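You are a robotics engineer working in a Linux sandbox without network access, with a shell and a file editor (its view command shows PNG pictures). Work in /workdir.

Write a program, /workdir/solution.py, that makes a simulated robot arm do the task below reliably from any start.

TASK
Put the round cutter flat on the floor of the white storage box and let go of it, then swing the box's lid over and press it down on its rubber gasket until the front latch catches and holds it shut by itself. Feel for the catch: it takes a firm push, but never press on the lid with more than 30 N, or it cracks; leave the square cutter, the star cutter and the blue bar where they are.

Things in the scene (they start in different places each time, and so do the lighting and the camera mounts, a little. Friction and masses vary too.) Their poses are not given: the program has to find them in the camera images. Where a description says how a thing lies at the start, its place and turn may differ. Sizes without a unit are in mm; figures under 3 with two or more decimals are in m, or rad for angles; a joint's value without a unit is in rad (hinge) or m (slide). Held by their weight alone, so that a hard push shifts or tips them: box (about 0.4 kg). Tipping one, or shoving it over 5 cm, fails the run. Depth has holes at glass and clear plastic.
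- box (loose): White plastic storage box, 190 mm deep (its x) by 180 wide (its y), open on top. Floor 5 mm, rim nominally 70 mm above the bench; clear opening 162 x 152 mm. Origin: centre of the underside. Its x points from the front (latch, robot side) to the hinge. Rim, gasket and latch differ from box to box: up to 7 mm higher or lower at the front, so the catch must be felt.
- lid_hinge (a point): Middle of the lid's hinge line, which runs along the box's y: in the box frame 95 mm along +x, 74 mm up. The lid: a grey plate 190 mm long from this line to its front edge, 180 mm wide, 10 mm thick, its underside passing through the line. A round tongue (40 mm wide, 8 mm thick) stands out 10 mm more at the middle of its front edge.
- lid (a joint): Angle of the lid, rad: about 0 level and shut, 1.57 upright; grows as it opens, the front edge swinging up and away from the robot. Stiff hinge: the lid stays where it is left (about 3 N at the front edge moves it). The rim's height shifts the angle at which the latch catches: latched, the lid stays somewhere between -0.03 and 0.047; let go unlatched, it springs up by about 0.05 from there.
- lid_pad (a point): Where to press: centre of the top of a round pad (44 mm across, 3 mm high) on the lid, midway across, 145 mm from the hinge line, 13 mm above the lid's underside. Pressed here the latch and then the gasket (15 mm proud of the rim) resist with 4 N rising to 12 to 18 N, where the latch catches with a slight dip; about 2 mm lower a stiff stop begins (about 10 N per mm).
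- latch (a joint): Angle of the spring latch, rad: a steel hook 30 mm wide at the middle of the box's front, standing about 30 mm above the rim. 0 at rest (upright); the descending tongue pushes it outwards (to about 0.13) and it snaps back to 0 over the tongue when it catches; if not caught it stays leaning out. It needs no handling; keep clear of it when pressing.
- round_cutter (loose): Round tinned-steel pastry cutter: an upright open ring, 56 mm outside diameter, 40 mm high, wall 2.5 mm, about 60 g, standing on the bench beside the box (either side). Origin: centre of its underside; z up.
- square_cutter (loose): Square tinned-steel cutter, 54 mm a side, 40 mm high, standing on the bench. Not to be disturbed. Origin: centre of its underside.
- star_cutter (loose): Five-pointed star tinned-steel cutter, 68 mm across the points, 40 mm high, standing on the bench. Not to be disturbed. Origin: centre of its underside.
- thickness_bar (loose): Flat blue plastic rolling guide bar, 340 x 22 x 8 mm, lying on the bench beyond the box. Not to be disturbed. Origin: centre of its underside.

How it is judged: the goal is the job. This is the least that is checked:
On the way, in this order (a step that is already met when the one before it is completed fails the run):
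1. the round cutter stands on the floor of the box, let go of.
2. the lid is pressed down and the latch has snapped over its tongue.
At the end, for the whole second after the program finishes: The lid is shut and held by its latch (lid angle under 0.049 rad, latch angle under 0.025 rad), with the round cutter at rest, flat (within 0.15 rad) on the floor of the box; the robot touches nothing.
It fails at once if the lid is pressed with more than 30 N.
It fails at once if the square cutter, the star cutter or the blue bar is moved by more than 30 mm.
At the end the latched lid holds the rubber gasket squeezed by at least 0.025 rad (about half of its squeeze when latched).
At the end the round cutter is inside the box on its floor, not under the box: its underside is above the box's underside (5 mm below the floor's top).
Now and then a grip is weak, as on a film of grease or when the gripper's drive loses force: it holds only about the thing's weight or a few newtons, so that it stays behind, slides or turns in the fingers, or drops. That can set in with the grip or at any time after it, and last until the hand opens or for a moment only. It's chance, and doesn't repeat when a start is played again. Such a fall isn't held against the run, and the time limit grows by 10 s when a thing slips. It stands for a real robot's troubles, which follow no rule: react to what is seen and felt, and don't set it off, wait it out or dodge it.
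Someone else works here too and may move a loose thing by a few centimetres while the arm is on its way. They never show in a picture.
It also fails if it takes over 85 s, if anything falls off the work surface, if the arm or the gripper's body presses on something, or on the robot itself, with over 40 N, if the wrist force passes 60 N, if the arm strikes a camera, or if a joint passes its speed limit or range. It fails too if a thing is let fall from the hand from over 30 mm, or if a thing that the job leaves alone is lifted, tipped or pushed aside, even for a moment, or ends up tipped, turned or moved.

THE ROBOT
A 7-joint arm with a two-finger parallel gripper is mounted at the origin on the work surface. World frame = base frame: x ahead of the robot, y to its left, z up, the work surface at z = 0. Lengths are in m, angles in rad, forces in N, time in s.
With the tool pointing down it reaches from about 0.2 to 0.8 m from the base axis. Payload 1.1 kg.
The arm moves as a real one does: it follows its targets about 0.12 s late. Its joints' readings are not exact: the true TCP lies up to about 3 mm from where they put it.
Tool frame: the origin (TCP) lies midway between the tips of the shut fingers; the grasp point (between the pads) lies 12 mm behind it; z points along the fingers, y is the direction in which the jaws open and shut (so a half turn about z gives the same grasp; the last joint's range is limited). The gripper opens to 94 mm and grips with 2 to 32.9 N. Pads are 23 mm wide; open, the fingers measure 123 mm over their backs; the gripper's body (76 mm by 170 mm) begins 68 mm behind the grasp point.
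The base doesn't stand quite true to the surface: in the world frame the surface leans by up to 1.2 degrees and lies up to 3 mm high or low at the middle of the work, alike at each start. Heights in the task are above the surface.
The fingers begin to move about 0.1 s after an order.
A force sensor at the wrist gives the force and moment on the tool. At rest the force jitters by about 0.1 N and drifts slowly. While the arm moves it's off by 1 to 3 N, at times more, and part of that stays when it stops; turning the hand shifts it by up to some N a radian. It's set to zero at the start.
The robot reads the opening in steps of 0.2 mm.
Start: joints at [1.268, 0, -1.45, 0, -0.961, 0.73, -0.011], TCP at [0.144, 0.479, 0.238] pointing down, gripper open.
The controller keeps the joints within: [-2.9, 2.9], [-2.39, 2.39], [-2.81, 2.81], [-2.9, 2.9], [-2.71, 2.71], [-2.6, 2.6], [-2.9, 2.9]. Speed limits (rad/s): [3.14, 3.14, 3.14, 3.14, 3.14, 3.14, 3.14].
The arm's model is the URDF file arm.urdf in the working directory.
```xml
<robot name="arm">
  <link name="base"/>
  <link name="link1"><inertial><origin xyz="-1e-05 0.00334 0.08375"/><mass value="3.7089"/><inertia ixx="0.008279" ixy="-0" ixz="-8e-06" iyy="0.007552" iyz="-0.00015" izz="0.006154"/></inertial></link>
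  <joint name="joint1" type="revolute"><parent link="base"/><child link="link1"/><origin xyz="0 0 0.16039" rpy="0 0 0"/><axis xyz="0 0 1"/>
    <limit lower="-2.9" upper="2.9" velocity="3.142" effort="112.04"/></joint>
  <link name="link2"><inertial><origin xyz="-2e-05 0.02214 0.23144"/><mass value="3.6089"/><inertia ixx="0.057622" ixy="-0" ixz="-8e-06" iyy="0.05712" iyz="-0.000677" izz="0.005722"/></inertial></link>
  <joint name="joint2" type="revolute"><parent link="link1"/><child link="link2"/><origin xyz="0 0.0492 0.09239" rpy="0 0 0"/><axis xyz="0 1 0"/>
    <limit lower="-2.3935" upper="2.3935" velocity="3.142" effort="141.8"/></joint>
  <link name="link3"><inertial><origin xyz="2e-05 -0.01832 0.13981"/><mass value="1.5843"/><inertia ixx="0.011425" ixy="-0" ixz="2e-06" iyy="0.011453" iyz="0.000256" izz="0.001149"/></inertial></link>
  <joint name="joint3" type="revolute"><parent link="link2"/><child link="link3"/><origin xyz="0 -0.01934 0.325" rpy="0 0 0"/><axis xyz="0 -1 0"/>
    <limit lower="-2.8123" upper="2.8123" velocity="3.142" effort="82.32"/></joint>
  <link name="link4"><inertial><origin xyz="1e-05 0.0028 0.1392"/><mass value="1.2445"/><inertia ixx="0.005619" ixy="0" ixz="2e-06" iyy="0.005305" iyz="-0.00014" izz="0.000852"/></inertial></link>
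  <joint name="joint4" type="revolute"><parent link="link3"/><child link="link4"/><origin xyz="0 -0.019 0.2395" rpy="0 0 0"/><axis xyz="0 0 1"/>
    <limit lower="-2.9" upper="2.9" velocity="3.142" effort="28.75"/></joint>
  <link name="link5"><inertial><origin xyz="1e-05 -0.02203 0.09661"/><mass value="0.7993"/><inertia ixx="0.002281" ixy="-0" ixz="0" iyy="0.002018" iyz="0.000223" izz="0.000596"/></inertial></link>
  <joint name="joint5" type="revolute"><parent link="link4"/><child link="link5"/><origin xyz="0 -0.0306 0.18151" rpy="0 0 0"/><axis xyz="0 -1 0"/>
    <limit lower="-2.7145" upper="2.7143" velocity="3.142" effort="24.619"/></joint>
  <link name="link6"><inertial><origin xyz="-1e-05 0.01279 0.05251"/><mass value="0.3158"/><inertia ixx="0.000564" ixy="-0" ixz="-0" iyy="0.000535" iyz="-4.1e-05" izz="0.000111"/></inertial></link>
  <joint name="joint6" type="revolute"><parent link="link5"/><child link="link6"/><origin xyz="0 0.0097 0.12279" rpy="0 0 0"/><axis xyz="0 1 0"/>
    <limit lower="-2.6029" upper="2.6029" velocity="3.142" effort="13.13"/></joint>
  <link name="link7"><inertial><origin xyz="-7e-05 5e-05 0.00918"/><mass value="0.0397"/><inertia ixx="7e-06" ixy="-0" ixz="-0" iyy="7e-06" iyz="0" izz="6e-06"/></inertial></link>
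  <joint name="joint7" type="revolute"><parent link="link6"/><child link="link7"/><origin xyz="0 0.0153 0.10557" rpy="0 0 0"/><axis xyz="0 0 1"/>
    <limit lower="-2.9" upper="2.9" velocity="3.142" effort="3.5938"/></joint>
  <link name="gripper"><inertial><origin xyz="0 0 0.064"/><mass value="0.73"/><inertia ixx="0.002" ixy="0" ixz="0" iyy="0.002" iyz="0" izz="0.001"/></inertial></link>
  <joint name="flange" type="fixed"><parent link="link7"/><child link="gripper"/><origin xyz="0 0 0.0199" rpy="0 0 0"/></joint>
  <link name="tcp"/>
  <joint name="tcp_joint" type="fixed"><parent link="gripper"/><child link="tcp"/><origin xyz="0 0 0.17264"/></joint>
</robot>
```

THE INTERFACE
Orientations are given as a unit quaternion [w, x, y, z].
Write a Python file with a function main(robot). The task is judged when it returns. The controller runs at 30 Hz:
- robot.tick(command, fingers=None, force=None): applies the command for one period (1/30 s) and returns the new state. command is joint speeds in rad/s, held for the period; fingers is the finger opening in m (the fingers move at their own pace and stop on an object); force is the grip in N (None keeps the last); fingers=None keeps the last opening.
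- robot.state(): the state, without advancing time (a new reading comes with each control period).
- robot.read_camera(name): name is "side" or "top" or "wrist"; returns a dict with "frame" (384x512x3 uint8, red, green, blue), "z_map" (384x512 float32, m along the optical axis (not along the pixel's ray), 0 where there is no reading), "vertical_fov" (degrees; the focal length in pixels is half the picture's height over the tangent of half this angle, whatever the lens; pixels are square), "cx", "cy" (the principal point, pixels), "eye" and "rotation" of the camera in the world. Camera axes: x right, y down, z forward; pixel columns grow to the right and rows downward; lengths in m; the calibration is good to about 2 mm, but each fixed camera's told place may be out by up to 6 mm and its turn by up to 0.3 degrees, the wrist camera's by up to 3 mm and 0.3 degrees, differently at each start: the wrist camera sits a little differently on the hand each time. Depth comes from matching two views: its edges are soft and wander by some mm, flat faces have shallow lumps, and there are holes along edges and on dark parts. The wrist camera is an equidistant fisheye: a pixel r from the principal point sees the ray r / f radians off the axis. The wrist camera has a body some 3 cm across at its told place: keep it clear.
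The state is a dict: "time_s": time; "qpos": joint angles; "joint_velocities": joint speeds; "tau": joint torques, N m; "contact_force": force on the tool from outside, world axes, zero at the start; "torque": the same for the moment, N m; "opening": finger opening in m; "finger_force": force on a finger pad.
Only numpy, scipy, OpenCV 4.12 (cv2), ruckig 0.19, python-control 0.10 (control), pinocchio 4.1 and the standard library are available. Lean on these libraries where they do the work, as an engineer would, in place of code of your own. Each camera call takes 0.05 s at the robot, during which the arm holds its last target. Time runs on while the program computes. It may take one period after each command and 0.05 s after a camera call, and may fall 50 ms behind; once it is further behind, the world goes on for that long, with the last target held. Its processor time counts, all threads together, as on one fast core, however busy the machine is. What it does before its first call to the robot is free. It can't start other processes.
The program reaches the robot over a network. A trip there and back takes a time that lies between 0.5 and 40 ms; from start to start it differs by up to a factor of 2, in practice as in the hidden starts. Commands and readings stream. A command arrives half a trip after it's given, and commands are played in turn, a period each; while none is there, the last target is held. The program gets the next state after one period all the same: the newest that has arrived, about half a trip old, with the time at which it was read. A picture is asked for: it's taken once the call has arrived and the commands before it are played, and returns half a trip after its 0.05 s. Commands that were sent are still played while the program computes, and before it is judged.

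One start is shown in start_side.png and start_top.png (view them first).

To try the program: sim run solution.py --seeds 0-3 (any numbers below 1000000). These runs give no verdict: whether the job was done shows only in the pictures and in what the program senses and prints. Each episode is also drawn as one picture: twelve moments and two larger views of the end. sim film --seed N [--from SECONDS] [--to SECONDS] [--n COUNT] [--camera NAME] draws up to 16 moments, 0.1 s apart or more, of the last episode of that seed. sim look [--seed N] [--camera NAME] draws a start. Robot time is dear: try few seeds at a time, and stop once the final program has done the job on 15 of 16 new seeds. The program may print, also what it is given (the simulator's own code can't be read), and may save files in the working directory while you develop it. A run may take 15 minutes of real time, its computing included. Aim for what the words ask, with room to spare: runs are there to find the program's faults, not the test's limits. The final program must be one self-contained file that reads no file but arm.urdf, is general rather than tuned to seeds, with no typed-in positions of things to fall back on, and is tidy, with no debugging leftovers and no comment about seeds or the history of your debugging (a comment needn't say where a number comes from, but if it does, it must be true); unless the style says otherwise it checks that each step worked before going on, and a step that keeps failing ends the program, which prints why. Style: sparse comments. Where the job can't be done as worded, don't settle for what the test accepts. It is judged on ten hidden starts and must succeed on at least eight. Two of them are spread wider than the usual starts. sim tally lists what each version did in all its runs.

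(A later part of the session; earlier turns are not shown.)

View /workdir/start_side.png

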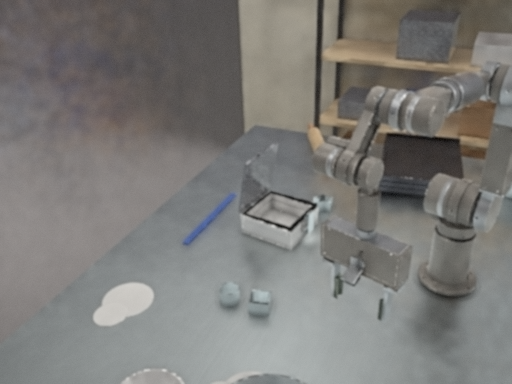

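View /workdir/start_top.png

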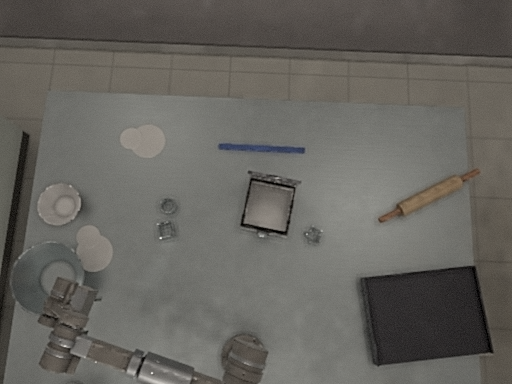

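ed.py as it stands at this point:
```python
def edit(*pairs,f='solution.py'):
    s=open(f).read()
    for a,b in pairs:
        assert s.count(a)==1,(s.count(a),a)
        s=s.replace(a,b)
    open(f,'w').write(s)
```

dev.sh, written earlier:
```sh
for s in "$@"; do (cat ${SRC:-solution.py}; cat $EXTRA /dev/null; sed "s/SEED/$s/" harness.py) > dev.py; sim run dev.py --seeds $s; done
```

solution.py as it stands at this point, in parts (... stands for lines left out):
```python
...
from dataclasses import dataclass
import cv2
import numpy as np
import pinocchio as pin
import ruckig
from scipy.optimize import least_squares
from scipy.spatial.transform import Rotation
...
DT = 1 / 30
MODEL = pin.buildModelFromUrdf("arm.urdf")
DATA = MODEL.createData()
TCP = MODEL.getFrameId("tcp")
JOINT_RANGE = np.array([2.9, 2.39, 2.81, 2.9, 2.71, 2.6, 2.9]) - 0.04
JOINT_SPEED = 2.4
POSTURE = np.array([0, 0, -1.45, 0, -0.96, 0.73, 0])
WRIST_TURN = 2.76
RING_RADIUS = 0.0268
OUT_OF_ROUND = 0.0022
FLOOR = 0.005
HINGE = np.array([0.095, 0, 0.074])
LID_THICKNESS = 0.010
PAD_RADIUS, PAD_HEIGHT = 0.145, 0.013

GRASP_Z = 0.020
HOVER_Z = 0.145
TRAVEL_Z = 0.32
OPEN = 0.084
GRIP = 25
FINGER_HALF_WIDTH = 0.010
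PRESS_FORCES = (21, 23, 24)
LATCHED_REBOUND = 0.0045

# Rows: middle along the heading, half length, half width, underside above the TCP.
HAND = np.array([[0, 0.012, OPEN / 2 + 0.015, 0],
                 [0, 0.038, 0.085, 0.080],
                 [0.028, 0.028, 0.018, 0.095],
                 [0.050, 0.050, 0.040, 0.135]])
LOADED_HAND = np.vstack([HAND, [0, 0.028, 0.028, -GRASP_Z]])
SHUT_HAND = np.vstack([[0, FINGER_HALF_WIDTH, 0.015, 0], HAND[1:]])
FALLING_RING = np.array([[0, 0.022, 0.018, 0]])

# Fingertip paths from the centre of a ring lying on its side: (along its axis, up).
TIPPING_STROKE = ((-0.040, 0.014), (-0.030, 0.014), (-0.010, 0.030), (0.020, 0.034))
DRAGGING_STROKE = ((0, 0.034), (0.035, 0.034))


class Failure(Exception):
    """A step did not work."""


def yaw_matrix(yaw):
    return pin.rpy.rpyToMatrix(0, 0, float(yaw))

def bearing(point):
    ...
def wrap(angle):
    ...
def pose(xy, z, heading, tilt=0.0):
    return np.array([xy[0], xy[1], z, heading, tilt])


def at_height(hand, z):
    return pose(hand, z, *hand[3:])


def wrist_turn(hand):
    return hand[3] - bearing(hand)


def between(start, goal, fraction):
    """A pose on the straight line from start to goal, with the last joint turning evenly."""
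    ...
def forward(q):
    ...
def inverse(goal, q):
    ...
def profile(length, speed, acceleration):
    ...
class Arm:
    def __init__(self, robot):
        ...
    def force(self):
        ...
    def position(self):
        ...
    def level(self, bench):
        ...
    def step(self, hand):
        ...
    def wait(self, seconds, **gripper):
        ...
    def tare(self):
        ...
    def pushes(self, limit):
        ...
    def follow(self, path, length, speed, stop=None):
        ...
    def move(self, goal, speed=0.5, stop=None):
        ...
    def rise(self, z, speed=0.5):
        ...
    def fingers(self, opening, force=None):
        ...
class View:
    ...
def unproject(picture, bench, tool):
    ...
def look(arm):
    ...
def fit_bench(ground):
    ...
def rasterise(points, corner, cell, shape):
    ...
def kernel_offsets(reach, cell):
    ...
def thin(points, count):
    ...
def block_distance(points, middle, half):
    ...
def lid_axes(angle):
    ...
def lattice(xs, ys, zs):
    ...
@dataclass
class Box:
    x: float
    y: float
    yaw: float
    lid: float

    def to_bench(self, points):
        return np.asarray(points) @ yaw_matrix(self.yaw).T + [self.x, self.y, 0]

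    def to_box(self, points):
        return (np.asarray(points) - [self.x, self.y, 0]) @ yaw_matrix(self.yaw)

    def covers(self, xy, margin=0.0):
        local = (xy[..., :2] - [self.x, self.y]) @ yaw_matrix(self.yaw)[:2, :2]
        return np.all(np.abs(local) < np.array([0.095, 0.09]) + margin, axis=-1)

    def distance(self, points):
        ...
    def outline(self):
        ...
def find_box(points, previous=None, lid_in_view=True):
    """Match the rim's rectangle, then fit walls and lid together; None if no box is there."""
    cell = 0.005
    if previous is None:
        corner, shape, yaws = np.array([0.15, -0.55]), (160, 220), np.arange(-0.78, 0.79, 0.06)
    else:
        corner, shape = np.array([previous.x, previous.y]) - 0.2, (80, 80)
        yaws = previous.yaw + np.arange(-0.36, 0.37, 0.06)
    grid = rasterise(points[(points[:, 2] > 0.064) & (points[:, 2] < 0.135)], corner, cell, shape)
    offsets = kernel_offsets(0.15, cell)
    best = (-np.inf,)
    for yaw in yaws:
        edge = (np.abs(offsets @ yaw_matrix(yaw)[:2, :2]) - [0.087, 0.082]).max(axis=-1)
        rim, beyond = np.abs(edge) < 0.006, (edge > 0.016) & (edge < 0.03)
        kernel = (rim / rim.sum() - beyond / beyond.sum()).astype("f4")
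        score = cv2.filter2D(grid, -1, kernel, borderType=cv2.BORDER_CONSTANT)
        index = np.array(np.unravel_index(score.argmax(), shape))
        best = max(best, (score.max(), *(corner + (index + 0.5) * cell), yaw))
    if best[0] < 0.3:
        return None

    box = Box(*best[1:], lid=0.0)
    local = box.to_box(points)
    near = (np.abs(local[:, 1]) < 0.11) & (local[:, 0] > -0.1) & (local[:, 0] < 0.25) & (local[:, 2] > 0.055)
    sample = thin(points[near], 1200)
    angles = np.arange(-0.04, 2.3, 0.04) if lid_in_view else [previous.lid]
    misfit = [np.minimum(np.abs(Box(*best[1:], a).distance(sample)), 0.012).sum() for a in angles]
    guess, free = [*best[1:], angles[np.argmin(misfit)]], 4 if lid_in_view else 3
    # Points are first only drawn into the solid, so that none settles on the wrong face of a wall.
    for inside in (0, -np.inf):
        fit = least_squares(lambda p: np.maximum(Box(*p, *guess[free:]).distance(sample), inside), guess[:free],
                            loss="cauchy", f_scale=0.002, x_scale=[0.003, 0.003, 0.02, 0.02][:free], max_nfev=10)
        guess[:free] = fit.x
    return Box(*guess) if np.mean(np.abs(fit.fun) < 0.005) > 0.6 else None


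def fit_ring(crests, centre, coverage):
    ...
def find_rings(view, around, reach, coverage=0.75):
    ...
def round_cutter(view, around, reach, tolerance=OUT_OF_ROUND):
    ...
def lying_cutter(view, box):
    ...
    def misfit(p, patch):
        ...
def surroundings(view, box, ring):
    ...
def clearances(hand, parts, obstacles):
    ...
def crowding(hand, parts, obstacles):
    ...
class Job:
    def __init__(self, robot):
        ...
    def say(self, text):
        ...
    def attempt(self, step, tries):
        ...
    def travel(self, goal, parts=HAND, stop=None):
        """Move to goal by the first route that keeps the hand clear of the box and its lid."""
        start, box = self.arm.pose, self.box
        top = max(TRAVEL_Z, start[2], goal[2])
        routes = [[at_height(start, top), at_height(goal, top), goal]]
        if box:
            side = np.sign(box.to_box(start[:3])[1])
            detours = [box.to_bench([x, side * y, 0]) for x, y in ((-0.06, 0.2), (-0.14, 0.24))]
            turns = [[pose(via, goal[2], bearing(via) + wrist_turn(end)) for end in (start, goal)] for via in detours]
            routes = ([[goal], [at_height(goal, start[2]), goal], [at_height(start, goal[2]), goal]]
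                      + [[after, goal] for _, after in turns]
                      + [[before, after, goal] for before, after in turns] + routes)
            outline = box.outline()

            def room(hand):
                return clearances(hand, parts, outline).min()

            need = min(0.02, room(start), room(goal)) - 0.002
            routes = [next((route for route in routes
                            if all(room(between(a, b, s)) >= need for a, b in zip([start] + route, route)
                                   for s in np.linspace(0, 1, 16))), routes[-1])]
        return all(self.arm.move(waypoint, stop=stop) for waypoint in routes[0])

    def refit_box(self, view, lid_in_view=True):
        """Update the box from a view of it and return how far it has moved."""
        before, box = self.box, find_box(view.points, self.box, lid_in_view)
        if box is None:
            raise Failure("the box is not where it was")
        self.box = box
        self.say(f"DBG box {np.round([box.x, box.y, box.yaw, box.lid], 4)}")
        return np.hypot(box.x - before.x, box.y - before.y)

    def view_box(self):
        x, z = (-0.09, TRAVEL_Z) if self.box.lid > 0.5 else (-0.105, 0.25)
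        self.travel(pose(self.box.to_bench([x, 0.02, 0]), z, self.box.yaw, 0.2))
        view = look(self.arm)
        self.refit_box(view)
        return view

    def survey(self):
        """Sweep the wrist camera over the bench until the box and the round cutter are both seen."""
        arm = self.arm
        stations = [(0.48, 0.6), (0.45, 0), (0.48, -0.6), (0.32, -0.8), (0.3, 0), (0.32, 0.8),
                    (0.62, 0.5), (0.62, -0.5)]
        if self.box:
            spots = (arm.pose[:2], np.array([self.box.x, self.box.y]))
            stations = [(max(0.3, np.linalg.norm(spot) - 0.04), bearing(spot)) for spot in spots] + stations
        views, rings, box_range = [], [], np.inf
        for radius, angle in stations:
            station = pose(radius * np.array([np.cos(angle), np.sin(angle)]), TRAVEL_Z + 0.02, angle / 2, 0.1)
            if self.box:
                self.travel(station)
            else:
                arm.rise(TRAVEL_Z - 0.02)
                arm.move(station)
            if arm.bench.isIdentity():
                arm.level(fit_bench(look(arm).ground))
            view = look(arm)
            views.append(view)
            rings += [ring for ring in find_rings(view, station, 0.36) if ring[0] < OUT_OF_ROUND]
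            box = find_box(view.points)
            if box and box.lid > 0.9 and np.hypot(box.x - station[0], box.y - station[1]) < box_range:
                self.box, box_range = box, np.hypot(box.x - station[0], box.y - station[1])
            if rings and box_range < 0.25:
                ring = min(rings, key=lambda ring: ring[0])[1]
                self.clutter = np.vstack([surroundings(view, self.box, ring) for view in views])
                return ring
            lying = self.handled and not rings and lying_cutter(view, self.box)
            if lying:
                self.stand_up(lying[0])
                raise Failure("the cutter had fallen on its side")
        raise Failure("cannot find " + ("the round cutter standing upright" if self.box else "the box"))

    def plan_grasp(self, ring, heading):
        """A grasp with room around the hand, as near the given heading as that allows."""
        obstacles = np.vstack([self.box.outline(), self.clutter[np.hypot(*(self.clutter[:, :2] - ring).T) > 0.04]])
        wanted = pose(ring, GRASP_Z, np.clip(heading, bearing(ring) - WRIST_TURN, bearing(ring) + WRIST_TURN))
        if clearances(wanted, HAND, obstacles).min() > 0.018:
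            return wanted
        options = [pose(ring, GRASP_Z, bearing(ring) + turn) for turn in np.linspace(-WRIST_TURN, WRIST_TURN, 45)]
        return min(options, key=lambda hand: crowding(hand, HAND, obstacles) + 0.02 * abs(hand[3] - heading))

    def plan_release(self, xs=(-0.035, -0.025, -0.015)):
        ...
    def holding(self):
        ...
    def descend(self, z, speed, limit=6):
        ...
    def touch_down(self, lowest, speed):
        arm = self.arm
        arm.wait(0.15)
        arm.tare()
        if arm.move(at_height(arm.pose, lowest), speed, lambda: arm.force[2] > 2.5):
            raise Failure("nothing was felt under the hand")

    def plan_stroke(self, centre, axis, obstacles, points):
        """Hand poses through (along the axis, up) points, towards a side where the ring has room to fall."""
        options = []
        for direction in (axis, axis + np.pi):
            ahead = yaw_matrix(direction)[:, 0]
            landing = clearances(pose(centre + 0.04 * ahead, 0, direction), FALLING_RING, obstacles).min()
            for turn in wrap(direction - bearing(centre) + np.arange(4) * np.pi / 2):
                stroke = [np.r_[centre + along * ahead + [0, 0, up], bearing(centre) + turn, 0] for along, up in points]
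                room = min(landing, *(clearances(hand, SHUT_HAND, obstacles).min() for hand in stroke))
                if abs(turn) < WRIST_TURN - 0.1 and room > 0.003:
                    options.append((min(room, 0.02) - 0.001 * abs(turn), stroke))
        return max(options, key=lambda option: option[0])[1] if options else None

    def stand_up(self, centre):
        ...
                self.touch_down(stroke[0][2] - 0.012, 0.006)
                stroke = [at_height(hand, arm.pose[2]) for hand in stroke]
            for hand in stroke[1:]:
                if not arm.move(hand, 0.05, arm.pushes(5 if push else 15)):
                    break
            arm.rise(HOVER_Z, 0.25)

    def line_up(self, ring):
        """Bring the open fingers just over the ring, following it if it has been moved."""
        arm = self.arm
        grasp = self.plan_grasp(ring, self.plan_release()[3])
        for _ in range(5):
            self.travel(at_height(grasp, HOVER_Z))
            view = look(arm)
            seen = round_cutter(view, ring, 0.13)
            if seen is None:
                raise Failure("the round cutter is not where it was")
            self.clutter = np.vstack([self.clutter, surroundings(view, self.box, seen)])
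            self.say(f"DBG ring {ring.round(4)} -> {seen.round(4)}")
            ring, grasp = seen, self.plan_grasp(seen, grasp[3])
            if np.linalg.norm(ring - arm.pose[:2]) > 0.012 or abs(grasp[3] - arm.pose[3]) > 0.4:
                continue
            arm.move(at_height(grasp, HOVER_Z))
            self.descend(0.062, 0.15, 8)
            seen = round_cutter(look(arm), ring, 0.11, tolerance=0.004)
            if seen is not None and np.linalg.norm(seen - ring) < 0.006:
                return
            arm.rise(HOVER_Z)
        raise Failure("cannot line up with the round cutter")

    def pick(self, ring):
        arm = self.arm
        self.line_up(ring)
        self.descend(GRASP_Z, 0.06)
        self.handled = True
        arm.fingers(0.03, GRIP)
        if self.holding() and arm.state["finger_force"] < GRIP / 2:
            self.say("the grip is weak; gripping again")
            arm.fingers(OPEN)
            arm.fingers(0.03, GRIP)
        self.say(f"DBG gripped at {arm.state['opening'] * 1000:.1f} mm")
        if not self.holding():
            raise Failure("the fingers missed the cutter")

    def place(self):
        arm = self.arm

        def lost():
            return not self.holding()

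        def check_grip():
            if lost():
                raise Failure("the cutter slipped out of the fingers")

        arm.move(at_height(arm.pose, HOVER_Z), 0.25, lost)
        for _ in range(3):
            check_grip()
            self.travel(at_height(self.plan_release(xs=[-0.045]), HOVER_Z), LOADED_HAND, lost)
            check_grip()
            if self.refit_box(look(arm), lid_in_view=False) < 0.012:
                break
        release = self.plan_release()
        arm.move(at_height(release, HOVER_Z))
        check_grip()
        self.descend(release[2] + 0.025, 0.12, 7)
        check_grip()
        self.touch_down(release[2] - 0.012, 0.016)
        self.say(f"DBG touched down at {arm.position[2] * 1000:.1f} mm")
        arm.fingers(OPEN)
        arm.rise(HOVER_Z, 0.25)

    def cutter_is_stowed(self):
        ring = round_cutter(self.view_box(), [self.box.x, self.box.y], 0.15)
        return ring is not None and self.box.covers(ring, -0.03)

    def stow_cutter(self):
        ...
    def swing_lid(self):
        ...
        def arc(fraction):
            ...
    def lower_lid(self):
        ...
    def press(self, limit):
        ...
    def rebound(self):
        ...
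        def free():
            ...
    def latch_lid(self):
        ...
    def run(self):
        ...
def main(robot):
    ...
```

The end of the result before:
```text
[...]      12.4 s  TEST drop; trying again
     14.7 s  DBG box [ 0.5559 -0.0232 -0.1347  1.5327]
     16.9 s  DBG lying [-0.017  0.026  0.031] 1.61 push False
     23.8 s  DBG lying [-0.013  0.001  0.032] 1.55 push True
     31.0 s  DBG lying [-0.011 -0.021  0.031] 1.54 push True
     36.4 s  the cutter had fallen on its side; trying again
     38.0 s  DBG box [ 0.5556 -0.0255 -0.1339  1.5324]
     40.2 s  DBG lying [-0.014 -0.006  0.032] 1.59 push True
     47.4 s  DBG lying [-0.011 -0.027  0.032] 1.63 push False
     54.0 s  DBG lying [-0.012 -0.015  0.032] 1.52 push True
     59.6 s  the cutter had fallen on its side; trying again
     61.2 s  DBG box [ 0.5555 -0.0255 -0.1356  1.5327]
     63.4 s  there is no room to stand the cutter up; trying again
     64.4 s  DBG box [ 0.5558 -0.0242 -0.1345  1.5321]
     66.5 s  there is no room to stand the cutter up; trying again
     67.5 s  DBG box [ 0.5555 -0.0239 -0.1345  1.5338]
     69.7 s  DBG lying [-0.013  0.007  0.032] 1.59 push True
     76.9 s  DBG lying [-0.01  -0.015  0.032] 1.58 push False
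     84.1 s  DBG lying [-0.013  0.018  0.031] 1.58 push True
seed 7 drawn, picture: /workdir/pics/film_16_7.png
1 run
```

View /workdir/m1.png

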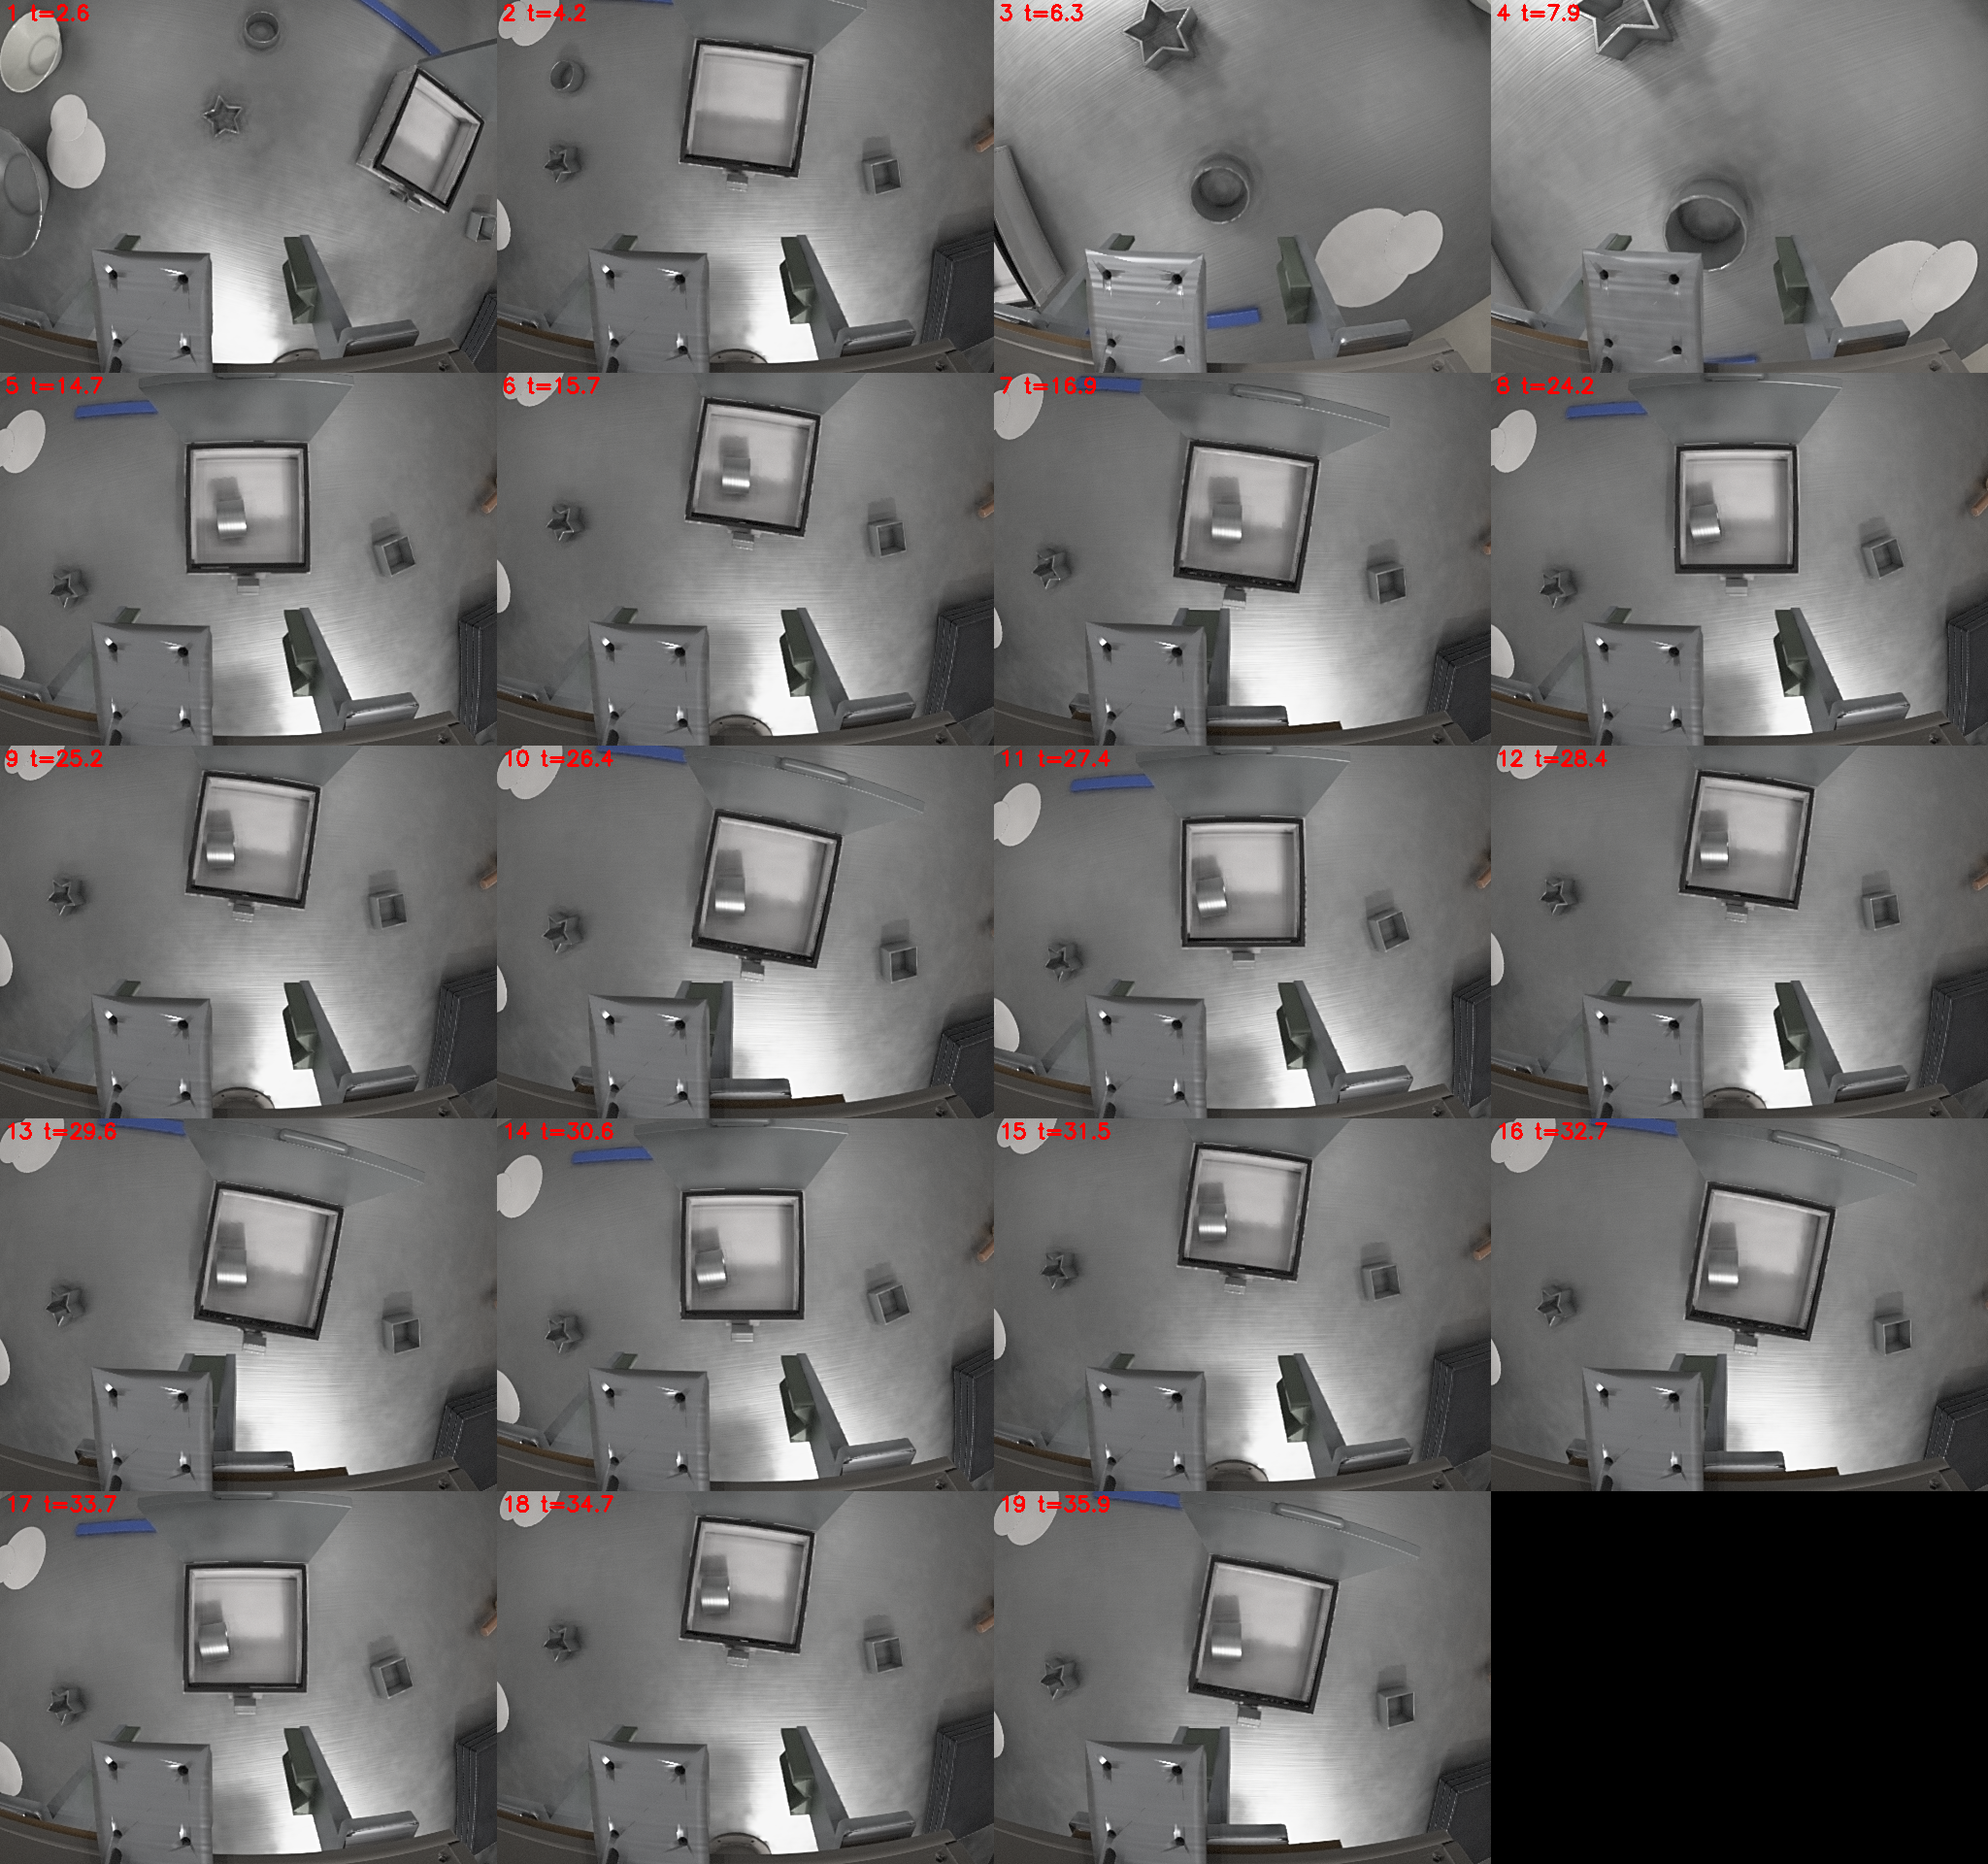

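```bash
cd /workdir; sim film --seed 7 --from 26.8 --to 29.2 --n 16 --camera wrist
```

```text
picture: /workdir/pics/part_1_7.png
```

View /workdir/pics/part_1_7.png

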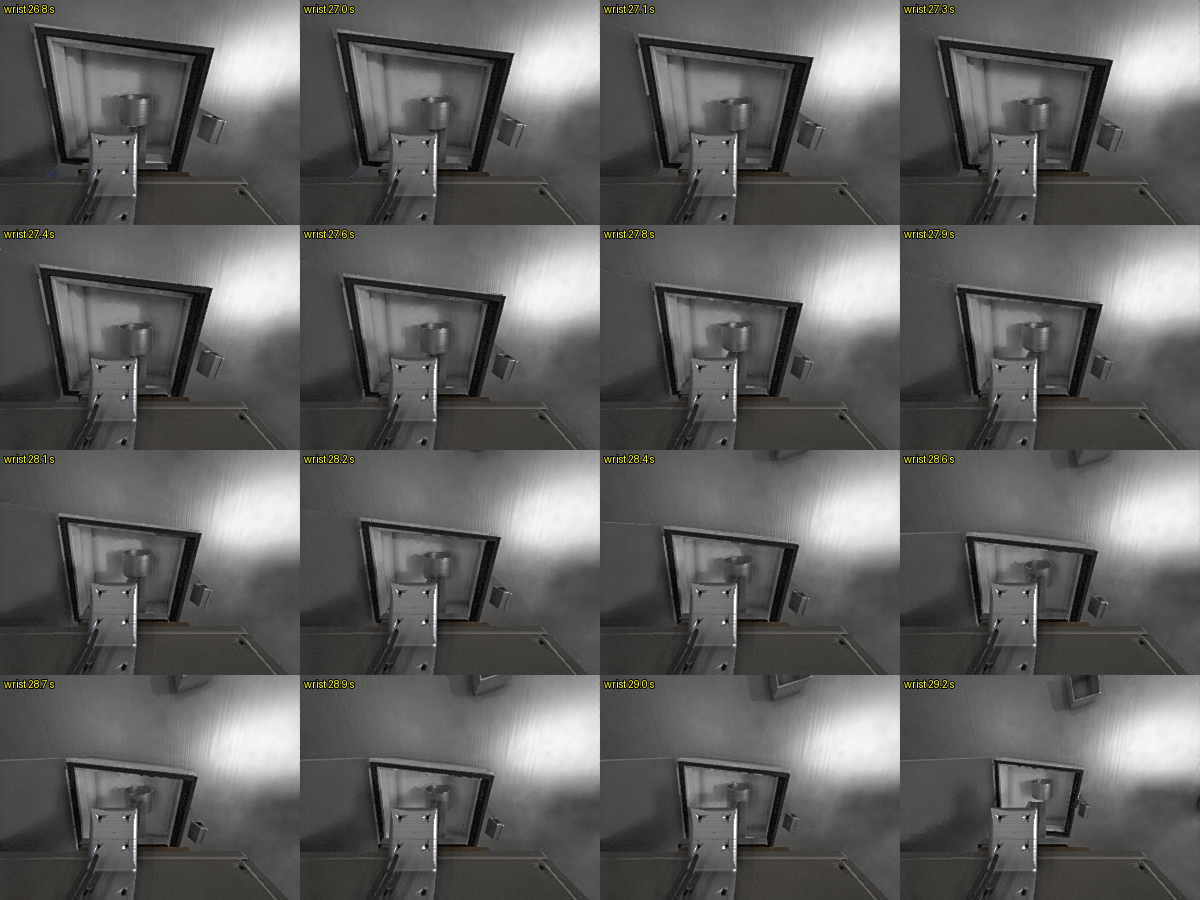

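```bash
cd /workdir; python - <<'E'
from ed import edit
s=open('solution.py').read()
old=s[s.index("    def plan_stroke("):s.index("    def line_up(self, ring):")]
new='''    def grip(self):
        arm = self.arm
        self.handled = True
        opening = arm.state["opening"]
        arm.fingers(0.03, GRIP)
        if self.holding() and arm.state["finger_force"] < GRIP / 2:
            self.say("the grip is weak; gripping again")
            arm.fingers(opening)
            arm.fingers(0.03, GRIP)
        if not self.holding():
            raise Failure("the fingers missed the cutter")

    def find_free_spot(self):
        """A pose over bare bench with room for the hand to lean back towards the base."""
        for angle in np.copysign(0.6, self.arm.pose[1]) * np.array([1, -1]):
            self.travel(station(0.52, angle))
            points = look(self.arm).points
            obstacles = np.vstack([self.box.outline(), thin(points[points[:, 2] > 0.018], 3000)])
            spots = [pose(radius * yaw_matrix(heading)[:, 0], 0, heading)
                     for radius in (0.55, 0.59, 0.63) for heading in angle + np.linspace(-0.3, 0.3, 11)]
            rooms = [clearances(spot, LEANING_HAND, obstacles).min() for spot in spots]
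            if max(rooms) > 0.015:
                return spots[np.argmax(rooms)]
        raise Failure("there is no free spot to stand the cutter up on")

    def stand_up(self, centre):
        """Take the lying ring across its diameter and set it on the bench, leaning so that it settles upright."""
        arm = self.arm
        spot = self.find_free_spot()
        arm.wait(DT, fingers=NARROW)
        self.travel(station(np.linalg.norm(centre[:2]) - 0.04, bearing(centre)))
        view = look(arm)
        lying = lying_cutter(view, self.box)
        if lying is None:
            raise Failure("the cutter has rolled away")
        centre, axis = lying
        obstacles = np.vstack([self.box.outline(), surroundings(view, self.box, centre[:2])])
        turns = [turn for turn in wrap(axis - bearing(centre) + np.array([0, np.pi])) if abs(turn) < WRIST_TURN]
        grasp = min((pose(centre, centre[2] - 0.008, bearing(centre) + turn) for turn in turns),
                    key=lambda hand: crowding(hand, NARROW_HAND, obstacles))
        self.say(f"DBG lying {self.box.to_box(centre).round(3)} {axis:.2f} {clearances(grasp, NARROW_HAND, obstacles)} {spot}")
        if clearances(grasp, NARROW_HAND, obstacles).min() < 0.002:
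            raise Failure("there is no room to grip the fallen cutter")
        self.travel(at_height(grasp, HOVER_Z))
        arm.wait(0.15)
        self.descend(grasp[2], 0.07)
        self.grip()
        arm.rise(HOVER_Z, 0.25)
        self.travel(at_height(spot, HOVER_Z), LOADED_HAND)
        try:
            arm.move(pose(spot, 0.045, spot[3], LEAN), 0.3)
            if self.holding():
                self.touch_down(0.018, 0.016)
            arm.fingers(OPEN)
        finally:
            arm.rise(0.09, 0.2)
            arm.move(at_height(spot, 0.2))

'''
edit((old,new),
(s[s.index("SHUT_HAND = "):s.index("class Failure")],"""NARROW_HAND = np.vstack([[0, 0.012, NARROW / 2 + 0.015, 0], HAND[1:]])
LEANING_HAND = np.array([[0, 0.06, 0.06, 0], [-0.09, 0.06, 0.085, 0.015], [-0.17, 0.15, 0.085, 0.07]])


"""),
("OPEN = 0.084\n","OPEN, NARROW = 0.084, 0.070\nLEAN = 1.05\n"),
(s[s.index("        self.handled = True\n"):s.index("    def place(self):")],"        self.grip()\n\n"),
("def wrist_turn(hand):",'''def station(radius, angle):
    """A viewpoint above everything on the bench."""
    return pose(max(radius, 0.3) * yaw_matrix(angle)[:, 0], TRAVEL_Z + 0.02, angle / 2, 0.1)


def wrist_turn(hand):'''),
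(s[s.index("    def survey(self):"):s.index("    def plan_grasp(")],'''    def survey(self):
        """Sweep the wrist camera over the bench until the box and the round cutter are both seen."""
        arm = self.arm
        stops = SURVEY
        if self.box:
            stops = [(np.hypot(*spot) - 0.04, bearing(spot)) for spot in (arm.pose[:2], self.box.xy)] + SURVEY
        views, rings, box_range = [], [], np.inf
        for stop in stops:
            self.travel(station(*stop))
            if arm.bench.isIdentity():
                arm.level(fit_bench(look(arm).ground))
            view = look(arm)
            views.append(view)
            rings += [ring for ring in find_rings(view, arm.pose, 0.36) if ring[0] < OUT_OF_ROUND]
            box = find_box(view.points)
            if box and box.lid > 0.9 and np.linalg.norm(box.xy - arm.pose[:2]) < box_range:
                self.box, box_range = box, np.linalg.norm(box.xy - arm.pose[:2])
            if rings and box_range < 0.25:
                ring = min(rings, key=lambda ring: ring[0])[1]
                self.clutter = np.vstack([surroundings(view, self.box, ring) for view in views])
                return ring
            lying = self.handled and not rings and lying_cutter(view, self.box)
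            if lying:
                self.stand_up(lying[0])
                raise Failure("the cutter had fallen on its side")
        raise Failure("cannot find " + ("the round cutter" if self.box else "the box"))

'''),
("GRASP_Z = 0.020\n","""# Viewpoints as (distance from the base, bearing).
SURVEY = [(0.48, 0.6), (0.45, 0), (0.48, -0.6), (0.32, -0.8), (0.3, 0), (0.32, 0.8), (0.62, 0.5), (0.62, -0.5)]

GRASP_Z = 0.020
"""),
("""    def to_bench(self, points):""","""    @property
    def xy(self):
        return np.array([self.x, self.y])

    def to_bench(self, points):"""),
("(xy[..., :2] - [self.x, self.y])","(xy[..., :2] - self.xy)"),
("np.array([previous.x, previous.y]) - 0.2","previous.xy - 0.2"),
("np.hypot(box.x - before.x, box.y - before.y)","np.linalg.norm(box.xy - before.xy)"),
("[self.box.x, self.box.y], 0.15","self.box.xy, 0.15"),
(s[s.index("        start, box = self.arm.pose, self.box"):s.index("    def refit_box(")],'''        start, box = self.arm.pose, self.box
        top = max(TRAVEL_Z, start[2], goal[2])
        route = [at_height(start, top), at_height(goal, top), goal]
        if box:
            side = np.sign(box.to_box(start[:3])[1])
            vias = [box.to_bench([x, side * y, 0]) for x, y in ((-0.06, 0.2), (-0.14, 0.24))]
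            turns = [[pose(via, goal[2], bearing(via) + wrist_turn(end)) for end in (start, goal)] for via in vias]
            low_routes = ([[goal], [at_height(goal, start[2]), goal], [at_height(start, goal[2]), goal]]
                          + [[after, goal] for _, after in turns]
                          + [[before, after, goal] for before, after in turns])
            outline = box.outline()

            def room(hand):
                return clearances(hand, parts, outline).min()

            def clear(waypoints):
                return all(room(between(a, b, s)) >= need
                           for a, b in zip([start] + waypoints, waypoints) for s in np.linspace(0, 1, 24))

            need = max(0.001, min(0.02, room(start), room(goal)) - 0.002)
            route = next(filter(clear, low_routes), route)
        return all(self.arm.move(waypoint, stop=stop) for waypoint in route)

'''),
)
E
python - <<'E'
from solution import *
np.set_printoptions(precision=2,suppress=True)
for r in (.55,.63):
  q=POSTURE.copy()
  for s in np.linspace(0,1,60):
    a=pose([.3,0],.3,0);b=pose([r,0],.018,0,LEAN);h=between(a,b,s)
    q=inverse(pin.SE3(pin.rpy.rpyToMatrix(0,np.pi-h[4],h[3]),h[:3].copy()),q)
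  print(q,[DATA.oMi[i].translation for i in (3,5,6)])
E
EXTRA=drop.py bash dev.sh 7
```

```text
seed 7: ran (33.83 s, 0.12 s of it while the program computed)
  peaks (forces smoothed over 0.04 s; joint_speed as a share of its limit): {'wrist_N': 20.96, 'joint_speed': 0.71}
  printed:
      6.4 s  DBG ring [0.6386 0.2997] -> [0.6397 0.2991]
     12.4 s  TEST drop; trying again
     14.7 s  DBG box [ 0.556  -0.023  -0.1352  1.5315]
     14.7 s  the cutter stands in the box
     22.0 s  DBG box [ 0.555  -0.0252 -0.1343  0.2063]
     30.7 s  DBG pressed True depth 0.0851 rebound 0.0012
     32.5 s  DBG box [ 0.5594 -0.0281 -0.133  -0.0195]
     32.5 s  the lid is shut and latched
seed 7 drawn, picture: /workdir/pics/film_17_7.png
1 run
Traceback (most recent call last):
  File "<stdin>", line 7, in <module>
  File "/workdir/solution.py", line 115, in inverse
    raise Failure("a pose is out of the arm's reach")
solution.Failure: a pose is out of the arm's reach
```

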